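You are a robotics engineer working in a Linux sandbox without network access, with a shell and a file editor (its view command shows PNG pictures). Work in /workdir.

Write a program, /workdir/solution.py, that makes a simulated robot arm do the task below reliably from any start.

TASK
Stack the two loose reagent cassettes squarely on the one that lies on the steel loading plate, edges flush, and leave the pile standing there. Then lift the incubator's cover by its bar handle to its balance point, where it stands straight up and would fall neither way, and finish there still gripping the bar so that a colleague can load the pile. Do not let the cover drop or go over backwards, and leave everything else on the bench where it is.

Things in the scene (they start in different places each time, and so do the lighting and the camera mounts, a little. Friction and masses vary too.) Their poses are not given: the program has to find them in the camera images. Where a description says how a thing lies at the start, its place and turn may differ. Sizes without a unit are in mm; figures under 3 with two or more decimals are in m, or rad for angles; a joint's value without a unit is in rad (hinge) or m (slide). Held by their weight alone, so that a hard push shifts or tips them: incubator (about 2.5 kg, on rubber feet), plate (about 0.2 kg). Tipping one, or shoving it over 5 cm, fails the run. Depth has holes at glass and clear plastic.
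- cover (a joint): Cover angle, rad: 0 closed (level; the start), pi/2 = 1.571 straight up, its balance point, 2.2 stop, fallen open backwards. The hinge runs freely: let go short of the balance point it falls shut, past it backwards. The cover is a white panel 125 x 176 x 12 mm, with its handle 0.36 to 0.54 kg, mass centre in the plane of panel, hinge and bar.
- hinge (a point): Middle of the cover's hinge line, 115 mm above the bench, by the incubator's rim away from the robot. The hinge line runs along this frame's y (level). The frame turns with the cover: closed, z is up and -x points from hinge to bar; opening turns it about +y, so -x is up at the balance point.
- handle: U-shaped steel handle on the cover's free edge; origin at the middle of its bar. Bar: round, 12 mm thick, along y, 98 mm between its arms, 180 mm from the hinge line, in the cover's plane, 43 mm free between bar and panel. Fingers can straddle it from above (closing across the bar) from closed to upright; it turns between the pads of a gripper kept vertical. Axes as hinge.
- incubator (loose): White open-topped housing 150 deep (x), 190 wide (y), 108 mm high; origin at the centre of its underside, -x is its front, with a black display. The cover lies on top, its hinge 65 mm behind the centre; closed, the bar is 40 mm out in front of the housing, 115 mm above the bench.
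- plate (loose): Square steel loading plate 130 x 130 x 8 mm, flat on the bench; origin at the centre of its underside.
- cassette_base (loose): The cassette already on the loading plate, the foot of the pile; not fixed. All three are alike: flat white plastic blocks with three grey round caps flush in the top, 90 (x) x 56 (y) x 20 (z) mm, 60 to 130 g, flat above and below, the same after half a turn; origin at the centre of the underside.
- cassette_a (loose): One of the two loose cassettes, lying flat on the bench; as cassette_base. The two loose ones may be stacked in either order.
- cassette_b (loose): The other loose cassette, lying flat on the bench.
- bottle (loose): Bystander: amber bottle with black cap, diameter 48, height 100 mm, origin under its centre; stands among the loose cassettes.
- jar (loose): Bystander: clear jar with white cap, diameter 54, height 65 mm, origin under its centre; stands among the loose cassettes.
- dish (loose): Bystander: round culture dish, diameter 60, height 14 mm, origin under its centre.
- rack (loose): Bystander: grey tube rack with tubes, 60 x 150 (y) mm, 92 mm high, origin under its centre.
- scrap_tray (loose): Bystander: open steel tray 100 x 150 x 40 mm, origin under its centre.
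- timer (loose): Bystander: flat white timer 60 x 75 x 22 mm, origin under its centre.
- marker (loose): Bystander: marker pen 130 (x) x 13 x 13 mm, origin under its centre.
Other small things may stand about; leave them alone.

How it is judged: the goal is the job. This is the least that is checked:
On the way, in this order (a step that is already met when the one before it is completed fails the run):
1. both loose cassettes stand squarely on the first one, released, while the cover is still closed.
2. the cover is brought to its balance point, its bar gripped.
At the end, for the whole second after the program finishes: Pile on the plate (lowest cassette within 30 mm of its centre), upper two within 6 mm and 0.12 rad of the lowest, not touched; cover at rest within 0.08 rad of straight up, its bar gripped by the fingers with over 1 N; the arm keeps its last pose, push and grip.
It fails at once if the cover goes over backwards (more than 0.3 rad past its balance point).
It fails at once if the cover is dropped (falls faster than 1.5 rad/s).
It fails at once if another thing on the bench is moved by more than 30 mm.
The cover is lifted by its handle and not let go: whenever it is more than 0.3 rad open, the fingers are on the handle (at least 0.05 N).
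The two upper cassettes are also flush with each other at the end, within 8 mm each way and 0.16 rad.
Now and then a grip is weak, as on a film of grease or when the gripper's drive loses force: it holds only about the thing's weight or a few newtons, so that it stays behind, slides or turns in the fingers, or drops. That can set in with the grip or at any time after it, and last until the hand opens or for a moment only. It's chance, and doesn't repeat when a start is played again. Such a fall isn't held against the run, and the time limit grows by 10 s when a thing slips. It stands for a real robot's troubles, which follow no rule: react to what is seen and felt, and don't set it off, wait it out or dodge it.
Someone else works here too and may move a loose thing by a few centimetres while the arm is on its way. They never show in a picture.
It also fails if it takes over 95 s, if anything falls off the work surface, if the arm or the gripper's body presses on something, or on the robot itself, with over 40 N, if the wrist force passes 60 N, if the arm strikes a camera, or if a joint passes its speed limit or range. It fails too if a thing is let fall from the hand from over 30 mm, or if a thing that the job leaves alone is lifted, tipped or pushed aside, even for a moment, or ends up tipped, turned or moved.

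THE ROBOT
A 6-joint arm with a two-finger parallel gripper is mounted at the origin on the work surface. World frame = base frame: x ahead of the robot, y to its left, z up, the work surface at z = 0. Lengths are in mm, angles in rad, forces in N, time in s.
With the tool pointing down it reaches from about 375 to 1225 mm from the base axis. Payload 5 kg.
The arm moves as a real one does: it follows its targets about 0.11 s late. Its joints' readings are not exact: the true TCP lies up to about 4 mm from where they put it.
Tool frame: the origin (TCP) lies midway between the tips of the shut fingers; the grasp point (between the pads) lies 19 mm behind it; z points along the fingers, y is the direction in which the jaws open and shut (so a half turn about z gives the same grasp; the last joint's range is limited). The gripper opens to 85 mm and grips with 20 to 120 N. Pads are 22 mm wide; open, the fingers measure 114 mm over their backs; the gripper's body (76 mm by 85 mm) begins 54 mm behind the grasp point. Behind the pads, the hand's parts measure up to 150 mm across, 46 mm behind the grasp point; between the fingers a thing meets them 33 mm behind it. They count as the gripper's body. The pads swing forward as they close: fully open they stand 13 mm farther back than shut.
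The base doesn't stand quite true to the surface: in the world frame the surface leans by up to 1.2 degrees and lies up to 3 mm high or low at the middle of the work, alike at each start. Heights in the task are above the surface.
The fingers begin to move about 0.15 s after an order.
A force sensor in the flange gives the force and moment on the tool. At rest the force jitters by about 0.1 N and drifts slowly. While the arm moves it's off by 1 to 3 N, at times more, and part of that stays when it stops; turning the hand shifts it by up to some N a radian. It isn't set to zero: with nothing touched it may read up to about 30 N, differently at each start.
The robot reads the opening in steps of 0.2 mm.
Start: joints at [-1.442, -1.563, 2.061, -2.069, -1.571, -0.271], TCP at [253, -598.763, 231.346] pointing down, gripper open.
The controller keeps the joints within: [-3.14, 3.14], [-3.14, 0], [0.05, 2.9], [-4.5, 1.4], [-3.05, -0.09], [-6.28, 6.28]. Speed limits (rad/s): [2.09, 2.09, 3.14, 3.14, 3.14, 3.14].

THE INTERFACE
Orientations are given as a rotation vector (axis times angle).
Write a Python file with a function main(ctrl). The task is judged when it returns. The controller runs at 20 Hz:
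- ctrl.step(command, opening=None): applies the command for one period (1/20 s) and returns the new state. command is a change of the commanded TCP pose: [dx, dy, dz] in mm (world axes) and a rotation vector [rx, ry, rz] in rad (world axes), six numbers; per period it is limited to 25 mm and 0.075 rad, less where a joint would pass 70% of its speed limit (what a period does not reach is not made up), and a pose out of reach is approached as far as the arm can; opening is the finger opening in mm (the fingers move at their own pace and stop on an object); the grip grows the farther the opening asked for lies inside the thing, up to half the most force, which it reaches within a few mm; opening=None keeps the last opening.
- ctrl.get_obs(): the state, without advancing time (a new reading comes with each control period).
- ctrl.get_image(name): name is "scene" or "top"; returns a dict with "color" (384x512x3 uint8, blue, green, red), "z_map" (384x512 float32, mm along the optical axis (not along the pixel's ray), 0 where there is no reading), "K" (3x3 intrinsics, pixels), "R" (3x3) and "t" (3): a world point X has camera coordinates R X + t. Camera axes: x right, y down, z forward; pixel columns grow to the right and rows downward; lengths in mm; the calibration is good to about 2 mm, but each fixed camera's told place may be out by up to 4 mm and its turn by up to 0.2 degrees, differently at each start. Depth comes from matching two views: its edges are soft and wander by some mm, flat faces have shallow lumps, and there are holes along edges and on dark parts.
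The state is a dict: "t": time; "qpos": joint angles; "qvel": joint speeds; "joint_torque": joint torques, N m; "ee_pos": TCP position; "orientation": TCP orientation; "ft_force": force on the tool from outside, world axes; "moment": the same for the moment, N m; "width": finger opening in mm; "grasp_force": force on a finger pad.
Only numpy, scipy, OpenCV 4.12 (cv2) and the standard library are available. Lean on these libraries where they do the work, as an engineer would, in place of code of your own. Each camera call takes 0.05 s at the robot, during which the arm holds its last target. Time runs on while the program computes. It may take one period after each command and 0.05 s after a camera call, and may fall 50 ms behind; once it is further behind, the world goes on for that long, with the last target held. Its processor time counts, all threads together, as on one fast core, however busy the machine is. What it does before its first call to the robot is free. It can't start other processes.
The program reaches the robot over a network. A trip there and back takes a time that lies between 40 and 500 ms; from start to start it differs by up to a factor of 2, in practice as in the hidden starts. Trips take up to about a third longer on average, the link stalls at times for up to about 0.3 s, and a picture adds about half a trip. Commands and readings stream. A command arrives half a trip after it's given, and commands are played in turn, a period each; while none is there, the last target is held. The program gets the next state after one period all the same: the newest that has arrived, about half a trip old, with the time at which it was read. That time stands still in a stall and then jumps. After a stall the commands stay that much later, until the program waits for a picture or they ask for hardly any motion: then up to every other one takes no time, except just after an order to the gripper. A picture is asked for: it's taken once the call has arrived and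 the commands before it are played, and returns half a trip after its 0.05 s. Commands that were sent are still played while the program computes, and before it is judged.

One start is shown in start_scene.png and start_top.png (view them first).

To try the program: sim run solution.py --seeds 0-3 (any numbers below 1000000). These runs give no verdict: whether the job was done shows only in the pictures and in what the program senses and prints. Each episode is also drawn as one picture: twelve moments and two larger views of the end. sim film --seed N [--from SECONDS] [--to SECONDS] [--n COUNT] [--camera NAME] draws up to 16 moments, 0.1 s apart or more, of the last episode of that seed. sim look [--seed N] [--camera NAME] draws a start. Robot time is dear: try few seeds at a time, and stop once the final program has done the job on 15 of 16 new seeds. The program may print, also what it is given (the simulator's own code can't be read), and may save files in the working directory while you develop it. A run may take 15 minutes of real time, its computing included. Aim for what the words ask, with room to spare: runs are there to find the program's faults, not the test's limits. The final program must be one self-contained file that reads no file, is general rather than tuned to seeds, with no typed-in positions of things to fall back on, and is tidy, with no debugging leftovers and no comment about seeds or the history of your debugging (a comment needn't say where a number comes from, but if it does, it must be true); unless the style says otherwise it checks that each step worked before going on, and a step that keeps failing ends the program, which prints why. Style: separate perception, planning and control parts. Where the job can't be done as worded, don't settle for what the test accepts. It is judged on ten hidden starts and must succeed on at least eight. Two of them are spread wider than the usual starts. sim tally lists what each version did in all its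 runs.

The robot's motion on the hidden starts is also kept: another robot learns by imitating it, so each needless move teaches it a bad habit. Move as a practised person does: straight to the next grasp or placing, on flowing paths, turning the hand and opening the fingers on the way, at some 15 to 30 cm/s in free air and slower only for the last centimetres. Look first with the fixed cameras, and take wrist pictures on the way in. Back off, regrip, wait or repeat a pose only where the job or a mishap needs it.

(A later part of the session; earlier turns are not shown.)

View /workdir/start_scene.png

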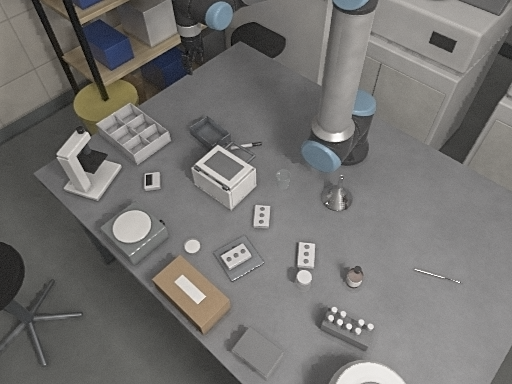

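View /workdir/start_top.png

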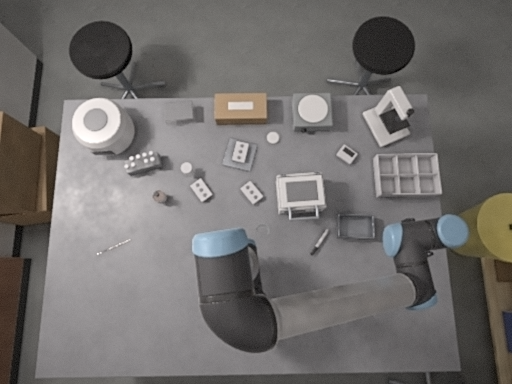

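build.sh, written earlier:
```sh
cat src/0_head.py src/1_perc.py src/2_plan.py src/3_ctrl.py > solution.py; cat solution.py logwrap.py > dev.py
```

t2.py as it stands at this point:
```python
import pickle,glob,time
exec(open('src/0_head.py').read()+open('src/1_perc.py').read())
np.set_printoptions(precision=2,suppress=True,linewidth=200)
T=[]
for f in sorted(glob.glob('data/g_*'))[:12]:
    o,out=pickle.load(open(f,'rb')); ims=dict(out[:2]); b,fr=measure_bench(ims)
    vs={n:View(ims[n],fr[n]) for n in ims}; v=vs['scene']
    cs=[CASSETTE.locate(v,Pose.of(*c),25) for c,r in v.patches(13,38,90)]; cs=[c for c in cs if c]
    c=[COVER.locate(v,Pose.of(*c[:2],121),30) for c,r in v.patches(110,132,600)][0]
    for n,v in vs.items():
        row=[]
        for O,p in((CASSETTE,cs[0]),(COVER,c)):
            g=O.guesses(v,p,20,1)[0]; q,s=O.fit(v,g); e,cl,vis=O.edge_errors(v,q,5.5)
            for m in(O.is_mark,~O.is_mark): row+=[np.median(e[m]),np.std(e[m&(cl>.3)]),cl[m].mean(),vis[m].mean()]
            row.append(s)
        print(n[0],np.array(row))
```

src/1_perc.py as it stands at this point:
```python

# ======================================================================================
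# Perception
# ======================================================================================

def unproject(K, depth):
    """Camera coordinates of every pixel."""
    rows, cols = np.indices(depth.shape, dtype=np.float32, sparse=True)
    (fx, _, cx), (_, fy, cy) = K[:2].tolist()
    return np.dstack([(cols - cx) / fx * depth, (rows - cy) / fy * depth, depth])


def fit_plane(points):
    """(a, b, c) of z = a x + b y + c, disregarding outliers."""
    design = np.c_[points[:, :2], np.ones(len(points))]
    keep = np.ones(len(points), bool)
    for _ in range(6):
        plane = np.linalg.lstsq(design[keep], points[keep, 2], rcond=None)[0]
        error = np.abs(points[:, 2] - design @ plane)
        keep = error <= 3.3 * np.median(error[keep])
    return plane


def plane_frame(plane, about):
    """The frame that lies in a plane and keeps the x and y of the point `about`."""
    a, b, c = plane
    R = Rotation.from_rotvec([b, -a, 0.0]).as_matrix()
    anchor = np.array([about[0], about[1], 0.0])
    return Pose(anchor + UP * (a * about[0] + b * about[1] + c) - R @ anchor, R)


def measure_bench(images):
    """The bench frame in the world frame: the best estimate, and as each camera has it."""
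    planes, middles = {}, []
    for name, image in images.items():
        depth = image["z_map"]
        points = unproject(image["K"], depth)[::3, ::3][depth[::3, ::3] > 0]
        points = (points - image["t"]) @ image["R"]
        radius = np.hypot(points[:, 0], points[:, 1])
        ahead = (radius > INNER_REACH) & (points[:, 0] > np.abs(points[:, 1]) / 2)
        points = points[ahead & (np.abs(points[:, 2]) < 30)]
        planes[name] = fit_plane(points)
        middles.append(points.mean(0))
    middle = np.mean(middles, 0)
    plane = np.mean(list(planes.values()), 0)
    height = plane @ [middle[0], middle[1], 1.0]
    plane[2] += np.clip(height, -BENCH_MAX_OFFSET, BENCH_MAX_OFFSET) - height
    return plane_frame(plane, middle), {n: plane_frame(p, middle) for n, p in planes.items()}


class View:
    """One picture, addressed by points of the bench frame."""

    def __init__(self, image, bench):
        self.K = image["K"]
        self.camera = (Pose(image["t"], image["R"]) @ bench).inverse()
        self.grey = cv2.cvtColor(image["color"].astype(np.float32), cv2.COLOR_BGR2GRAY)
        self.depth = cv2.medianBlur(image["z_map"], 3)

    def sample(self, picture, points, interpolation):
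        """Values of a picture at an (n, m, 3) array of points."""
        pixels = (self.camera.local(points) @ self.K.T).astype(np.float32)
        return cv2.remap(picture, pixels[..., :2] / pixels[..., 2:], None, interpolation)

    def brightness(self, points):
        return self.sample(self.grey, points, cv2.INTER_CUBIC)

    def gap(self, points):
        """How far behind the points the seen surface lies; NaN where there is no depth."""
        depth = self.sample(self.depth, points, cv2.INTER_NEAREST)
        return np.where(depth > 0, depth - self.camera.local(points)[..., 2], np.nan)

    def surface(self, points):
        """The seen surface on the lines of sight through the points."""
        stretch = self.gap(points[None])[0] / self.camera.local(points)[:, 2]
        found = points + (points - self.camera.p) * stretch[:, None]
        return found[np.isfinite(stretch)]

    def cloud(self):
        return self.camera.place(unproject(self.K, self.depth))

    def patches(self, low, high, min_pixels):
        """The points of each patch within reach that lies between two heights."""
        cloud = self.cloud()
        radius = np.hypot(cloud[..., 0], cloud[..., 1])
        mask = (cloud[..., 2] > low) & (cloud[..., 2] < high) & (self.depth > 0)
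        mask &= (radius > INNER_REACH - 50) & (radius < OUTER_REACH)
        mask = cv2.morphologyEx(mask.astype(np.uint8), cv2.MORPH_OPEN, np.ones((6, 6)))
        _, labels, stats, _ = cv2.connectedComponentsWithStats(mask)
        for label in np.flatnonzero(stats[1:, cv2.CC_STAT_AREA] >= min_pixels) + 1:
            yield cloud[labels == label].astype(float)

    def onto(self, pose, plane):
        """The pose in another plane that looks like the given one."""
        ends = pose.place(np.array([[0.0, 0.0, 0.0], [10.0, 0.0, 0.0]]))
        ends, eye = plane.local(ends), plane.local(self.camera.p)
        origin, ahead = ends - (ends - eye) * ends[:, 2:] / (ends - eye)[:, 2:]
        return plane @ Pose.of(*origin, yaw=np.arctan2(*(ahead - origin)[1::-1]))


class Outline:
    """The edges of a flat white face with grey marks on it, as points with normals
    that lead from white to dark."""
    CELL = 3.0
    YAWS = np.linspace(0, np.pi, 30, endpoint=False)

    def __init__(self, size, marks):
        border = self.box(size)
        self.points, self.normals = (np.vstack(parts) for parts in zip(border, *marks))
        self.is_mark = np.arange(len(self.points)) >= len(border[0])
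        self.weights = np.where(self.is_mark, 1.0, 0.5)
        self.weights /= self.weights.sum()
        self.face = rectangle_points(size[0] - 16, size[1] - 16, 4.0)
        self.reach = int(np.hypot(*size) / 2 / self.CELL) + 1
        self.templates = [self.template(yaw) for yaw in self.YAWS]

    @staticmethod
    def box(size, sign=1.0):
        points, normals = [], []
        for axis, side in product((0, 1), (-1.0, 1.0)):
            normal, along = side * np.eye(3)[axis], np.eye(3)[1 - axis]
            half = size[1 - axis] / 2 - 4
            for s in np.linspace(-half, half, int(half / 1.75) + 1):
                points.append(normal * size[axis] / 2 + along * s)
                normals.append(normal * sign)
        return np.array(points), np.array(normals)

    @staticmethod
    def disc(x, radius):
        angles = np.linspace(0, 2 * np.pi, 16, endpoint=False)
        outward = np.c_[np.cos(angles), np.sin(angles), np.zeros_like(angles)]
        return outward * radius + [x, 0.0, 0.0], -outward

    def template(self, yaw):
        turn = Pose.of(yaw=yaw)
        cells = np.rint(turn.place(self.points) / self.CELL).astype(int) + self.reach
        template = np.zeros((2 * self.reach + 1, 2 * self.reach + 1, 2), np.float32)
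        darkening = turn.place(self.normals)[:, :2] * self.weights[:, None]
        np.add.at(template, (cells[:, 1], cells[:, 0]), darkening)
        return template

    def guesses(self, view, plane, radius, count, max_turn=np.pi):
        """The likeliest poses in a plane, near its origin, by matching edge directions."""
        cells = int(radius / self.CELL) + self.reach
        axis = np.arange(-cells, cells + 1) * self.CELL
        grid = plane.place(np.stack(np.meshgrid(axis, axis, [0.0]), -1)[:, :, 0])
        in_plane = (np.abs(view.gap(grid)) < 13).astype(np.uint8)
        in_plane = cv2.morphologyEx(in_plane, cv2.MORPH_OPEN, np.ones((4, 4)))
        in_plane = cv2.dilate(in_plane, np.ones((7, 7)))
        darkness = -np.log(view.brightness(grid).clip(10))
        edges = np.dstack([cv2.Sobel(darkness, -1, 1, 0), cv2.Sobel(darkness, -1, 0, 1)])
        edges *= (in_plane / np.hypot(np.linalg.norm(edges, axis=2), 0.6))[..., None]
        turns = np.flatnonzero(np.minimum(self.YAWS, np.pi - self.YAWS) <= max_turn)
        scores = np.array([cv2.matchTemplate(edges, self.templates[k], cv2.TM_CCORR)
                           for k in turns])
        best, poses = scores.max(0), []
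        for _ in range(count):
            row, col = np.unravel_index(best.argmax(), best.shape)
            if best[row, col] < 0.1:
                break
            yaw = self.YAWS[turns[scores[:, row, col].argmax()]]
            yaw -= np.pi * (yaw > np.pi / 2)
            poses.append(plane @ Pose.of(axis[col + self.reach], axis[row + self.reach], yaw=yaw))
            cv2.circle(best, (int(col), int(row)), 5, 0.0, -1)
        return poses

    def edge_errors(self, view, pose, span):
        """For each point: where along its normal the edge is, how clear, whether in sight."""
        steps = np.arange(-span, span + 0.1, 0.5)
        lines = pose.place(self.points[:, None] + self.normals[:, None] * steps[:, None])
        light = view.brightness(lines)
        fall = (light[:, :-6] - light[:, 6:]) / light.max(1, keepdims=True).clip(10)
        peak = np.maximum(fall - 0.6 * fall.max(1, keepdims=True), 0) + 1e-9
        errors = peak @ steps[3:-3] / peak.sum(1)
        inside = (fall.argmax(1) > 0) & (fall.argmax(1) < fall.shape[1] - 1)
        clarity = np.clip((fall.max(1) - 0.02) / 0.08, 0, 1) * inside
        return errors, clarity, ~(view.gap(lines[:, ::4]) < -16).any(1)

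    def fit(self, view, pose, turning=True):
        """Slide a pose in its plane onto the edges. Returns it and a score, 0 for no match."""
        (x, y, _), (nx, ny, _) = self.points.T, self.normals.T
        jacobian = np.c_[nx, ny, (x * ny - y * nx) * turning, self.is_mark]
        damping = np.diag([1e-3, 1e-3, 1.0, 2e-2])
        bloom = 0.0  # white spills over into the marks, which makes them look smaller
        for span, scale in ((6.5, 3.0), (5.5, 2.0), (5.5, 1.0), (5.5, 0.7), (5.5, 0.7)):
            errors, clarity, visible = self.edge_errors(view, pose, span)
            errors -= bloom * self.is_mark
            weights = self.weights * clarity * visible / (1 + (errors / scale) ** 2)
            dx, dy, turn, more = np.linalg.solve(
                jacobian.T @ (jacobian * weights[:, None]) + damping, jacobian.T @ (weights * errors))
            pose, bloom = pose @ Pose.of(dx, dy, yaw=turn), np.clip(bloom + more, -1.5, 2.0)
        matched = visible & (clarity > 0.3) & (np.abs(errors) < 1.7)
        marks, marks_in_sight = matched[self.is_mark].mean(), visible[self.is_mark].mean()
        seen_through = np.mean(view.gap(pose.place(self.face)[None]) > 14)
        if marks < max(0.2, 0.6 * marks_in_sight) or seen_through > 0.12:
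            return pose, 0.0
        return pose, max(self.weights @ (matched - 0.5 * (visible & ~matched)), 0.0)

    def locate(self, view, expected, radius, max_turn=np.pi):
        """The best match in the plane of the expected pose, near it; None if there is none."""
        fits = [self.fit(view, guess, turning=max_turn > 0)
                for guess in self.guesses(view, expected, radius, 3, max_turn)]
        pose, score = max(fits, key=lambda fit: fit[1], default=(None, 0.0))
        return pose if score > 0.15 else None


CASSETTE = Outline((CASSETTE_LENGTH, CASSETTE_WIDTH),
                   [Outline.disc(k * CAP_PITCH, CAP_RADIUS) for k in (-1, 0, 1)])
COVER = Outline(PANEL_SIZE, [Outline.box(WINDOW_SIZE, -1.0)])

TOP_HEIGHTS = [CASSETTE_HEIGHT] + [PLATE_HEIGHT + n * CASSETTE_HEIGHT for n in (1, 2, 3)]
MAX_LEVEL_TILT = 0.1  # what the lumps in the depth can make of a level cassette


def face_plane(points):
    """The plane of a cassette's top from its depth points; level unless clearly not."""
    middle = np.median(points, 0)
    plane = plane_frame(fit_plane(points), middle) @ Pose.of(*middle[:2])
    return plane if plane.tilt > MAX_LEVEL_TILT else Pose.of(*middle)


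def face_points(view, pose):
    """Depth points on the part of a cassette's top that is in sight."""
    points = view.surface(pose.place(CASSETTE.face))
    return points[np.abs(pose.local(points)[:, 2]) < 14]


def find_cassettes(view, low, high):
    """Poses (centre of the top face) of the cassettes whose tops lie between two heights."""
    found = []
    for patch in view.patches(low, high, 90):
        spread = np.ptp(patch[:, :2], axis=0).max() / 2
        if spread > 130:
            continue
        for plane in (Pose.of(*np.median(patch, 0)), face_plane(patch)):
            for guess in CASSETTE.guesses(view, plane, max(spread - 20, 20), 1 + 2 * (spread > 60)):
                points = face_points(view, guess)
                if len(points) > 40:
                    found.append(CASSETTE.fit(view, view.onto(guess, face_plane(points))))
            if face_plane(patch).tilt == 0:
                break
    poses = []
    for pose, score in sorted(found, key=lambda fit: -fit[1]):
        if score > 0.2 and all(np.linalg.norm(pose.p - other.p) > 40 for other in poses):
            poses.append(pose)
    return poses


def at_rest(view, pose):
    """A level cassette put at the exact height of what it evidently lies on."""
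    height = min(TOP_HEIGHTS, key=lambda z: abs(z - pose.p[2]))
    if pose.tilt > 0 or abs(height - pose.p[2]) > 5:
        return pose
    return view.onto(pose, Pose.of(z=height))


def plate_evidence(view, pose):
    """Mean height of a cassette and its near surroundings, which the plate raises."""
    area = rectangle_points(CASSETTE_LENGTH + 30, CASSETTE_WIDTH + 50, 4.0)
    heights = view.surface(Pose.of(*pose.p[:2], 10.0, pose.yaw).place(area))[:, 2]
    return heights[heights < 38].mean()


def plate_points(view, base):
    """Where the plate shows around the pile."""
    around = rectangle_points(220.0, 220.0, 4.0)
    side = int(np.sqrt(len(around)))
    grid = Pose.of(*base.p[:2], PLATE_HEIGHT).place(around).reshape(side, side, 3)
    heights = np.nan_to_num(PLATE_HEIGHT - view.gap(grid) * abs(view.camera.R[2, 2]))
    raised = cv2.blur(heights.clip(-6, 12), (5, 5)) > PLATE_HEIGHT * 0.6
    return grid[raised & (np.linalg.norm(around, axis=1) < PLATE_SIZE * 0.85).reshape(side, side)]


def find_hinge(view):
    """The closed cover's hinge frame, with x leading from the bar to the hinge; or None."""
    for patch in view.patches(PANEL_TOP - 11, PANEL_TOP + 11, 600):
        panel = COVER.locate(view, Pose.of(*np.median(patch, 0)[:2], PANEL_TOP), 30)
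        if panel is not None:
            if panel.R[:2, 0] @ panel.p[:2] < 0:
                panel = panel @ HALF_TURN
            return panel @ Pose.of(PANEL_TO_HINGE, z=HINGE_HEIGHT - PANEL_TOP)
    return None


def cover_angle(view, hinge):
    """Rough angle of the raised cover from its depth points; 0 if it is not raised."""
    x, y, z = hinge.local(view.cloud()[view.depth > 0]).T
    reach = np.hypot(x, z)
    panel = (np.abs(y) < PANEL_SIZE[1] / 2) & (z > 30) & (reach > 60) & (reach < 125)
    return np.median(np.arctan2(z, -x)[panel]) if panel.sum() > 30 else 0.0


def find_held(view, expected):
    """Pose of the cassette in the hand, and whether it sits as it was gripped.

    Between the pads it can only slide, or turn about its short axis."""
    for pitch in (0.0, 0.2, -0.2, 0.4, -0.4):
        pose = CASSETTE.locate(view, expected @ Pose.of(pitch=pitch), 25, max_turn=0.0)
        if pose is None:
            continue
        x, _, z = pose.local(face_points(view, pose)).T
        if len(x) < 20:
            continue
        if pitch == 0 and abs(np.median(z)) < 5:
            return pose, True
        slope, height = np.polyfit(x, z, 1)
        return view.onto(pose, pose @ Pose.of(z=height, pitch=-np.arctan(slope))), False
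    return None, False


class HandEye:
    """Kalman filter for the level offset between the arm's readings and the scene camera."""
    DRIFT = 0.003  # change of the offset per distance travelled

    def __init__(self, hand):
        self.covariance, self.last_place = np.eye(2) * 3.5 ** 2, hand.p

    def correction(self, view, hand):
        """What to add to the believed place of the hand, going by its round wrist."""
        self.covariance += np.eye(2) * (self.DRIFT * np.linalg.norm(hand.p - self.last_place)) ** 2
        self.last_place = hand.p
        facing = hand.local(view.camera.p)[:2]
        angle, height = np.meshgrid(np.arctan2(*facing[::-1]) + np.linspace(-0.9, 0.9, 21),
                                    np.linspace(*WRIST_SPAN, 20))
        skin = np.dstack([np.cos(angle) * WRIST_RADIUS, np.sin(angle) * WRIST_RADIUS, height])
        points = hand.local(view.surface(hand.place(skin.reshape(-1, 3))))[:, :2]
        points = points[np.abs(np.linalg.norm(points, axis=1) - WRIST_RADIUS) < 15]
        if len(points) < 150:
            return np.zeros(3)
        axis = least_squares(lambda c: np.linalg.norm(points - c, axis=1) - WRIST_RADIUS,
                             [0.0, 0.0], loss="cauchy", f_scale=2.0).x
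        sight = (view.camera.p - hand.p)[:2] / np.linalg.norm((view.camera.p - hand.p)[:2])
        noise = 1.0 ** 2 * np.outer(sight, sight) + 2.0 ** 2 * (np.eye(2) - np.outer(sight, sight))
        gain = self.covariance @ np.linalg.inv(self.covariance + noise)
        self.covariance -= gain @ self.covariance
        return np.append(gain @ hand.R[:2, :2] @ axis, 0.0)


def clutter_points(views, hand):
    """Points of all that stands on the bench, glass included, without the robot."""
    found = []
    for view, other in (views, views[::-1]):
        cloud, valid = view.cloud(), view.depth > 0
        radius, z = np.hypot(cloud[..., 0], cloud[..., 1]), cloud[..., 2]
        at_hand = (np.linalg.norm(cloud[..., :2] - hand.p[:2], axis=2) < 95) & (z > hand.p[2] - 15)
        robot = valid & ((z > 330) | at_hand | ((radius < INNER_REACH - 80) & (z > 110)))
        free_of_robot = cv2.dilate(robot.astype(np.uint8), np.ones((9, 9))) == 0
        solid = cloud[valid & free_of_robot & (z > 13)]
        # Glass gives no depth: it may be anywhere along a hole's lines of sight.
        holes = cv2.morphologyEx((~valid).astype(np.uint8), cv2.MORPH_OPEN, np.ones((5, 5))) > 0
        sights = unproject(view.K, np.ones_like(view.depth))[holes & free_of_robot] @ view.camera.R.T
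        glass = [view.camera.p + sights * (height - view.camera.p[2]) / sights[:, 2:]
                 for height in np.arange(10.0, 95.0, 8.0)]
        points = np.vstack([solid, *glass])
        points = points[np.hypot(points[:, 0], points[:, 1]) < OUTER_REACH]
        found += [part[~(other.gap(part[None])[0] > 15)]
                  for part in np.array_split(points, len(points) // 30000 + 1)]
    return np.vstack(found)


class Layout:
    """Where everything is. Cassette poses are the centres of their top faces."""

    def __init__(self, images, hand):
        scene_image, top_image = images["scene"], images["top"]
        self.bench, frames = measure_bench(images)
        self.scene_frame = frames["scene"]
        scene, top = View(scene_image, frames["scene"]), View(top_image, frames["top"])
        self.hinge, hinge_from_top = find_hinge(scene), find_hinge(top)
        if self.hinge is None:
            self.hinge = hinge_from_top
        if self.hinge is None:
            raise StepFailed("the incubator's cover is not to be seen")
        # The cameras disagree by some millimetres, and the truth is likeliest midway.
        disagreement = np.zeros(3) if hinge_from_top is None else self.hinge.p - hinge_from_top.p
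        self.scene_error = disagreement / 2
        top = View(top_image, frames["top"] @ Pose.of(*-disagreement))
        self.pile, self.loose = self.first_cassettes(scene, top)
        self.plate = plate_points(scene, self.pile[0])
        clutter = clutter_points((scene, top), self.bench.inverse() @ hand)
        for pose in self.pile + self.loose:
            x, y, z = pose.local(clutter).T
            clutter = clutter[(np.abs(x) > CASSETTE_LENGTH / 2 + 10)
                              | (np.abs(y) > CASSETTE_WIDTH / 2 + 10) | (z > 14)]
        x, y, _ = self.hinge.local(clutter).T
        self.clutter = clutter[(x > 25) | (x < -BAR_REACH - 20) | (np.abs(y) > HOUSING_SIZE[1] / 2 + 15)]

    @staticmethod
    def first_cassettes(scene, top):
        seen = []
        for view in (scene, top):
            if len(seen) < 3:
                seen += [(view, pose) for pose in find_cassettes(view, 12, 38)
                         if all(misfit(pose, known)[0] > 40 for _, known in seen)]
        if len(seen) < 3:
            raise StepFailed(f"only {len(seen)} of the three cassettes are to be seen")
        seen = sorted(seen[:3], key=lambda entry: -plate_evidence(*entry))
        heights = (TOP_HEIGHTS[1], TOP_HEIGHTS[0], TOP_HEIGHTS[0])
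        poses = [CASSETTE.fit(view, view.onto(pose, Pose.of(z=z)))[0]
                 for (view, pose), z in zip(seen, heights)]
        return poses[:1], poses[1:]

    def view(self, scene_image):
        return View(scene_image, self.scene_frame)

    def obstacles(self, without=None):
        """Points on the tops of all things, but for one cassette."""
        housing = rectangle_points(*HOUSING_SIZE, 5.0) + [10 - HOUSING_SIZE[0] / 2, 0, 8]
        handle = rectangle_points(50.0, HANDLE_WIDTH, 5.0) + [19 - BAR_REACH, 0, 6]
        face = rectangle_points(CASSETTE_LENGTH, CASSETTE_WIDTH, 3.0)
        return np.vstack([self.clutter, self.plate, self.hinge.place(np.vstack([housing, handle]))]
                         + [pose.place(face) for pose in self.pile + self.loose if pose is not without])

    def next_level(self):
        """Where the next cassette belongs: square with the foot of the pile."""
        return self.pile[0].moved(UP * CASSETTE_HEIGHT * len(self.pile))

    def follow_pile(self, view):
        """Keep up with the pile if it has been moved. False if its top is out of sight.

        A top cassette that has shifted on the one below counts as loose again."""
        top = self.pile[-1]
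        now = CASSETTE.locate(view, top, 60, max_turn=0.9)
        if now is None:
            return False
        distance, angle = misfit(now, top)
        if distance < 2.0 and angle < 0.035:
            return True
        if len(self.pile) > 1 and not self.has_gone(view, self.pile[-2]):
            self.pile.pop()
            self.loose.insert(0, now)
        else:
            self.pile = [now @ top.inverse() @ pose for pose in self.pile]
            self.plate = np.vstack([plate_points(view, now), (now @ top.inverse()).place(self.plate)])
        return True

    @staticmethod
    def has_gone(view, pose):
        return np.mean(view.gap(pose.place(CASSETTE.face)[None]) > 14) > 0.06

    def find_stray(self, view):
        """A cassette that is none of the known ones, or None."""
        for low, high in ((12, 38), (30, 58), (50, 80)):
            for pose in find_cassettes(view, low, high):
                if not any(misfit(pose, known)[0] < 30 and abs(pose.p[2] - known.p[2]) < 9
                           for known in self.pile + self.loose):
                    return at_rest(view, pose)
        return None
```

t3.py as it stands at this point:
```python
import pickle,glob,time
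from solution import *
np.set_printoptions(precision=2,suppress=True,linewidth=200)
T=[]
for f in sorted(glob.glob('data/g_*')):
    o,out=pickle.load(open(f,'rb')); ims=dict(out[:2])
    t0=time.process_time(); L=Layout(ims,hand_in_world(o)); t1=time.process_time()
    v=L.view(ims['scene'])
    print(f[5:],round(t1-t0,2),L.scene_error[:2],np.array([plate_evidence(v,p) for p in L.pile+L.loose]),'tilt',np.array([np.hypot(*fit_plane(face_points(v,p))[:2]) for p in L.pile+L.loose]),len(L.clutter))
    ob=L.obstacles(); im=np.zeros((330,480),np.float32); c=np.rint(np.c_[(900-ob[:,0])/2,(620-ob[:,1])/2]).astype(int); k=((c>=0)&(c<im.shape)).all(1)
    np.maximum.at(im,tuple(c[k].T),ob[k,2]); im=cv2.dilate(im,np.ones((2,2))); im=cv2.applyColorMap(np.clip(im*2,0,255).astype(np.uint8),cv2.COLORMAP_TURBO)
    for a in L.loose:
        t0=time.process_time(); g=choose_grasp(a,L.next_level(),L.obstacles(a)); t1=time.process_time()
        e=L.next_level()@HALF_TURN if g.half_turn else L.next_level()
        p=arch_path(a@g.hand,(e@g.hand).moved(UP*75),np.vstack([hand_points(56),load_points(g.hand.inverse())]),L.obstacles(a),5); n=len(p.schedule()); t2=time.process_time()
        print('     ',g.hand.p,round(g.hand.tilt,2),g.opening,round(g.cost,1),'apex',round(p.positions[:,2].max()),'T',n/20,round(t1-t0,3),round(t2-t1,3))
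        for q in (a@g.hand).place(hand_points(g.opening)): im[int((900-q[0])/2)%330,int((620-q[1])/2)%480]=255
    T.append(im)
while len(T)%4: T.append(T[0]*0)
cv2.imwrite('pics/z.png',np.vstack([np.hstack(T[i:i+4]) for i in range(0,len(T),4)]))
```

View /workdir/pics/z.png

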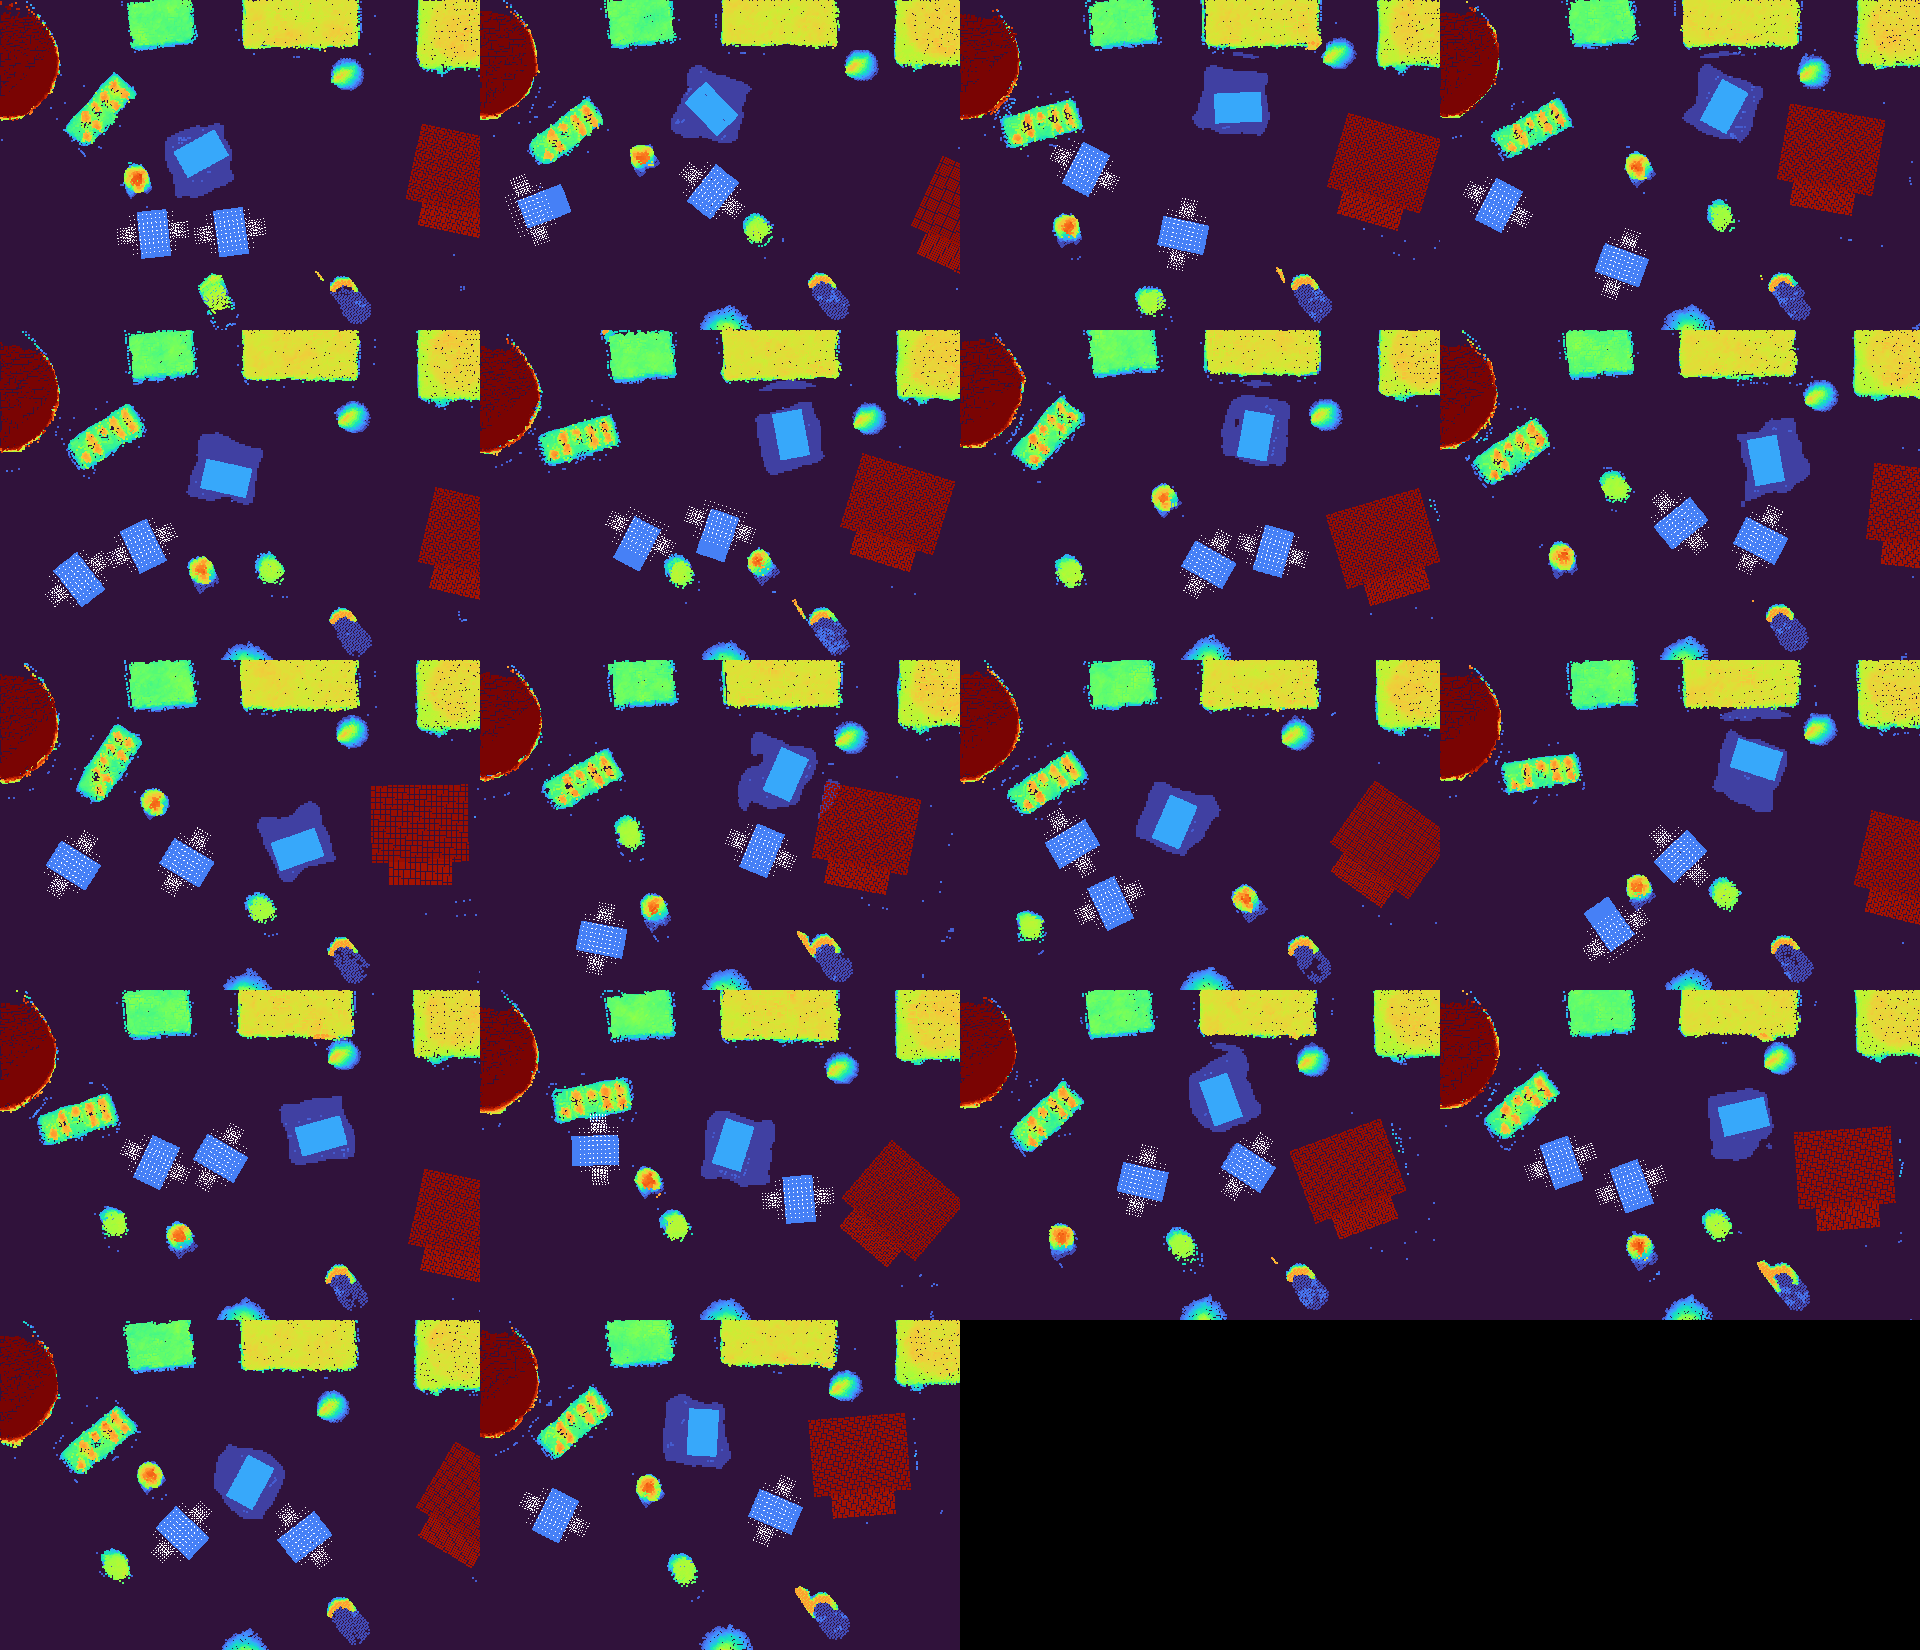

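```bash
cd /workdir; python3 - <<'E'
s=open('src/1_perc.py').read()
a=s.index("    def fit(self"); b=s.index("        matched = visible")
s=s[:a]+'''    def fit(self, view, pose, turns=YAW):
        """Slide and turn a pose onto the edges. Returns it and a score, 0 for no match."""
        (x, y, _), (nx, ny, _) = self.points.T, self.normals.T
        eye = pose.local(view.camera.p)
        parallax = -self.normals @ eye / eye[2]  # how far an edge seems to shift as it rises
        jacobian = np.c_[nx, ny, self.is_mark, np.c_[x * ny - y * nx, -x * parallax, y * parallax] * turns]
        damping = np.diag([1e-3, 1e-3, 2e-2, 1.0, 2.0, 2.0])
        bloom = 0.0  # white spills over into the marks, which makes them look smaller
        for span, scale in ((6.5, 3.0), (5.5, 2.0), (5.5, 1.0), (5.5, 0.7), (5.5, 0.7)):
            errors, clarity, visible = self.edge_errors(view, pose, span)
            errors -= bloom * self.is_mark
            weights = self.weights * clarity * visible / (1 + (errors / scale) ** 2)
            weighted = jacobian.T * weights
            dx, dy, more, *angles = np.linalg.solve(weighted @ jacobian + damping, weighted @ errors)
            pose, bloom = pose @ Pose.of(dx, dy, 0.0, *angles), np.clip(bloom + more, -1.5, 2.0)
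'''+s[b:]
s=s.replace("self.fit(view, guess, turning=max_turn > 0)","self.fit(view, guess, YAW if max_turn else NO_TURN)")
s=s.replace("class Outline:",'''NO_TURN, YAW, PITCH, ANY_TURN = (0, 0, 0), (1, 0, 0), (0, 1, 0), (1, 1, 1)


class Outline:''')
a=s.index("MAX_LEVEL_TILT = "); b=s.index("def plate_evidence")
s=s[:a]+'''MAX_LEVEL_TILT = 0.08  # a smaller tilt is taken for measuring error


def face_points(view, pose):
    """Depth points, in a cassette's frame, on the part of its top that is in sight."""
    points = pose.local(view.surface(pose.place(CASSETTE.face)))
    return points[np.abs(points[:, 2]) < 14]


def fit_cassette(view, guess):
    """Pose and score of a cassette that lies level or leans: turn from edges, height from depth."""
    points = face_points(view, guess)
    if len(points) < 40:
        return guess, 0.0
    guess = view.onto(guess, guess @ Pose.of(z=np.median(points[:, 2])))
    level = CASSETTE.fit(view, view.onto(guess, Pose.of(z=guess.p[2])))
    leaning = CASSETTE.fit(view, guess, ANY_TURN)
    if leaning[0].tilt > MAX_LEVEL_TILT and leaning[1] > level[1]:
        return leaning
    return level


def find_cassettes(view, low, high, leaning=False):
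    """Poses (centre of the top face) of the cassettes whose tops lie between two heights."""
    fits = []
    for patch in view.patches(low, high, 90):
        middle, spread = np.median(patch, 0), np.ptp(patch[:, :2], axis=0).max() / 2
        planes = [Pose.of(*middle)]
        if leaning:
            planes.append(plane_frame(fit_plane(patch), middle) @ Pose.of(*middle[:2]))
        for plane in planes if spread < 130 else []:
            guesses = CASSETTE.guesses(view, plane, max(spread - 20, 20), 3 if spread > 60 else 1)
            fits += [fit_cassette(view, guess) for guess in guesses]
    poses = []
    for pose, score in sorted(fits, key=lambda fit: -fit[1]):
        if score > 0.2 and all(np.linalg.norm(pose.p - other.p) > 40 for other in poses):
            poses.append(pose)
    return poses


def at_rest(view, pose):
    """A level cassette put at the exact height of what it evidently lies on."""
    height = min(TOP_HEIGHTS, key=lambda z: abs(z - pose.p[2]))
    if pose.tilt > 1e-3 or abs(height - pose.p[2]) > 5:
        return pose
    return view.onto(pose, Pose.of(z=height))


'''+s[b:]
a=s.index("    for pitch in (0.0, 0.2"); b=s.index("class HandEye")
s=s[:a]+'''    for pitch in (0.0, 0.25, -0.25, 0.5, -0.5):
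        pose = CASSETTE.locate(view, expected @ Pose.of(pitch=pitch), 25, max_turn=0.0)
        if pose is None:
            continue
        turned, _ = CASSETTE.fit(view, pose, PITCH)
        points = face_points(view, turned)
        if len(points) < 20:
            continue
        slide = np.median(points[:, 2])
        if pitch == 0 and abs(slide) < 5 and np.linalg.norm(pose.turn_to(turned)) < MAX_LEVEL_TILT:
            return pose, True
        return view.onto(turned, turned @ Pose.of(z=slide)), False
    return None, False


'''+s[b:]
s=s.replace("for pose in find_cassettes(view, low, high):","for pose in find_cassettes(view, low, high, leaning=True):")
s=s.replace("""        solid = cloud[valid & free_of_robot & (z > 13)]
""","""        solid = (valid & free_of_robot & (z > 13)).astype(np.uint8)
        solid = cloud[cv2.morphologyEx(solid, cv2.MORPH_OPEN, np.ones((3, 3))) > 0]
""")
s=s.replace("""        for pose in self.pile + self.loose:
            x, y, z = pose.local(clutter).T
""","""        on_plate = np.linalg.norm(clutter - self.pile[0].p, axis=1) < PLATE_SIZE * 0.8
        clutter = clutter[~on_plate | (clutter[:, 2] > PLATE_HEIGHT + 12)]
        for pose in self.pile + self.loose:
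            x, y, z = pose.local(clutter).T
""")
open('src/1_perc.py','w').write(s)
s=open('t3.py').read()
s=s.replace("np.hypot(*fit_plane(face_points(v,p))[:2])","CASSETTE.fit(v,p,ANY_TURN)[0].tilt")
open('t3.py','w').write(s)
E
sh build.sh; python3 t3.py | cut -c1-110 | grep -v '\[  0.   0. -17.\] 0.0 76'; sim run dev.py --seeds 0-1
```

```text
g_0_6883.pkl 0.53 [-1.18 -0.36] [14.35  7.31  5.46] tilt [0.04 0.   0.02] 37166
g_1799219202635.pkl 0.53 [2.32 3.5 ] [15.05  7.21  7.2 ] tilt [0.02 0.05 0.05] 36905
      [-28.   0. -17.] 0.0 76.0 11.1 apex 129 T 2.5 0.041 0.019
g_1799219202676.pkl 0.58 [ 0.61 -1.08] [14.81  8.52  7.42] tilt [0.03 0.05 0.02] 37871
g_1799219202772.pkl 0.54 [ 2.27 -0.01] [15.56  7.74  7.62] tilt [0.01 0.05 0.02] 36517
g_1799219202811.pkl 0.54 [-2.34 -0.89] [13.54  7.85  7.53] tilt [0.03 0.02 0.06] 37607
g_1799219207302.pkl 0.56 [-2.58  0.18] [15.59  8.32  6.9 ] tilt [0.03 0.03 0.02] 35092
      [ 20.   0. -17.] 0.0 76.0 8.1 apex 122 T 1.7 0.021 0.016
      [ 20.   0. -17.] 0.0 76.0 10.0 apex 123 T 2.15 0.029 0.016
g_1799219207470.pkl 0.55 [ 3.37 -0.75] [15.63  7.48  6.75] tilt [0.04 0.02 0.03] 37518
g_1799219207512.pkl 0.52 [2.91 1.19] [16.01  7.09  6.76] tilt [0.02 0.01 0.06] 37048
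g_1799219207905.pkl 0.56 [-3.38 -1.08] [13.73  7.82  7.33] tilt [0.03 0.01 0.04] 36834
g_1799219211728.pkl 0.54 [ 0.52 -4.34] [14.47  6.88  6.16] tilt [0.04 0.02 0.03] 37083
g_1799219211886.pkl 0.51 [-3.43 -1.77] [15.74  7.51  7.13] tilt [0.03 0.04 0.03] 36596
g_1799219212173.pkl 0.54 [ 2.39 -2.41] [14.76  7.94  7.17] tilt [0.02 0.03 0.03] 35909
      [-28.   0. -17.] 0.0 76.0 10.1 apex 163 T 2.65 0.038 0.017
g_1799219213052.pkl 0.53 [-0.08  1.36] [16.15  7.81  6.99] tilt [0.02 0.04 0.04] 37105
g_1799219216190.pkl 0.42 [-2.26  0.43] [16.61  8.61  8.23] tilt [0.03 0.02 0.02] 36383
      [-10.   0. -17.] 0.0 70.0 19.9 apex 129 T 2.2 0.048 0.012
g_1799219216386.pkl 0.37 [2.71 4.34] [15.59  7.51  6.98] tilt [0.05 0.02 0.03] 38199
g_1799219216568.pkl 0.49 [ 4.05 -0.89] [14.38  7.58  7.51] tilt [0.04 0.02 0.03] 37279
g_1_6930.pkl 0.5 [-2.86  1.  ] [15.39  7.08  6.49] tilt [0.03 0.03 0.03] 37738
g_2_6934.pkl 0.49 [ 3.03 -1.91] [15.    7.58  7.06] tilt [0.02 0.04 0.01] 37576
seed 0: ran (25.31 s, 0.27 s of it while the program computed)
  peaks (forces smoothed over 0.04 s; joint_speed as a share of its limit): {'wrist_N': 20.54, 'joint_speed': 0.42}
  printed:
    9.4 s: cassette stacked, 0.9 mm and 0.001 rad off
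    16.6 s: cassette stacked, 0.5 mm and 0.001 rad off
    23.9 s: cover upright, held with 57 N
    LOG data/r_1799220370009.pkl
seed 1: ran (28.22 s, 0.53 s of it while the program computed)
  peaks (forces smoothed over 0.04 s; joint_speed as a share of its limit): {'wrist_N': 24.17, 'joint_speed': 0.44}
  printed:
    9.8 s: cassette stacked, 1.5 mm and 0.022 rad off
    19.8 s: cassette stacked, 0.5 mm and 0.011 rad off
    26.8 s: cover upright, held with 54 N
    LOG data/r_1799220370182.pkl
seed 0 drawn, picture: /workdir/pics/film_21_0.png
seed 1 drawn, picture: /workdir/pics/film_21_1.png
2 run
```

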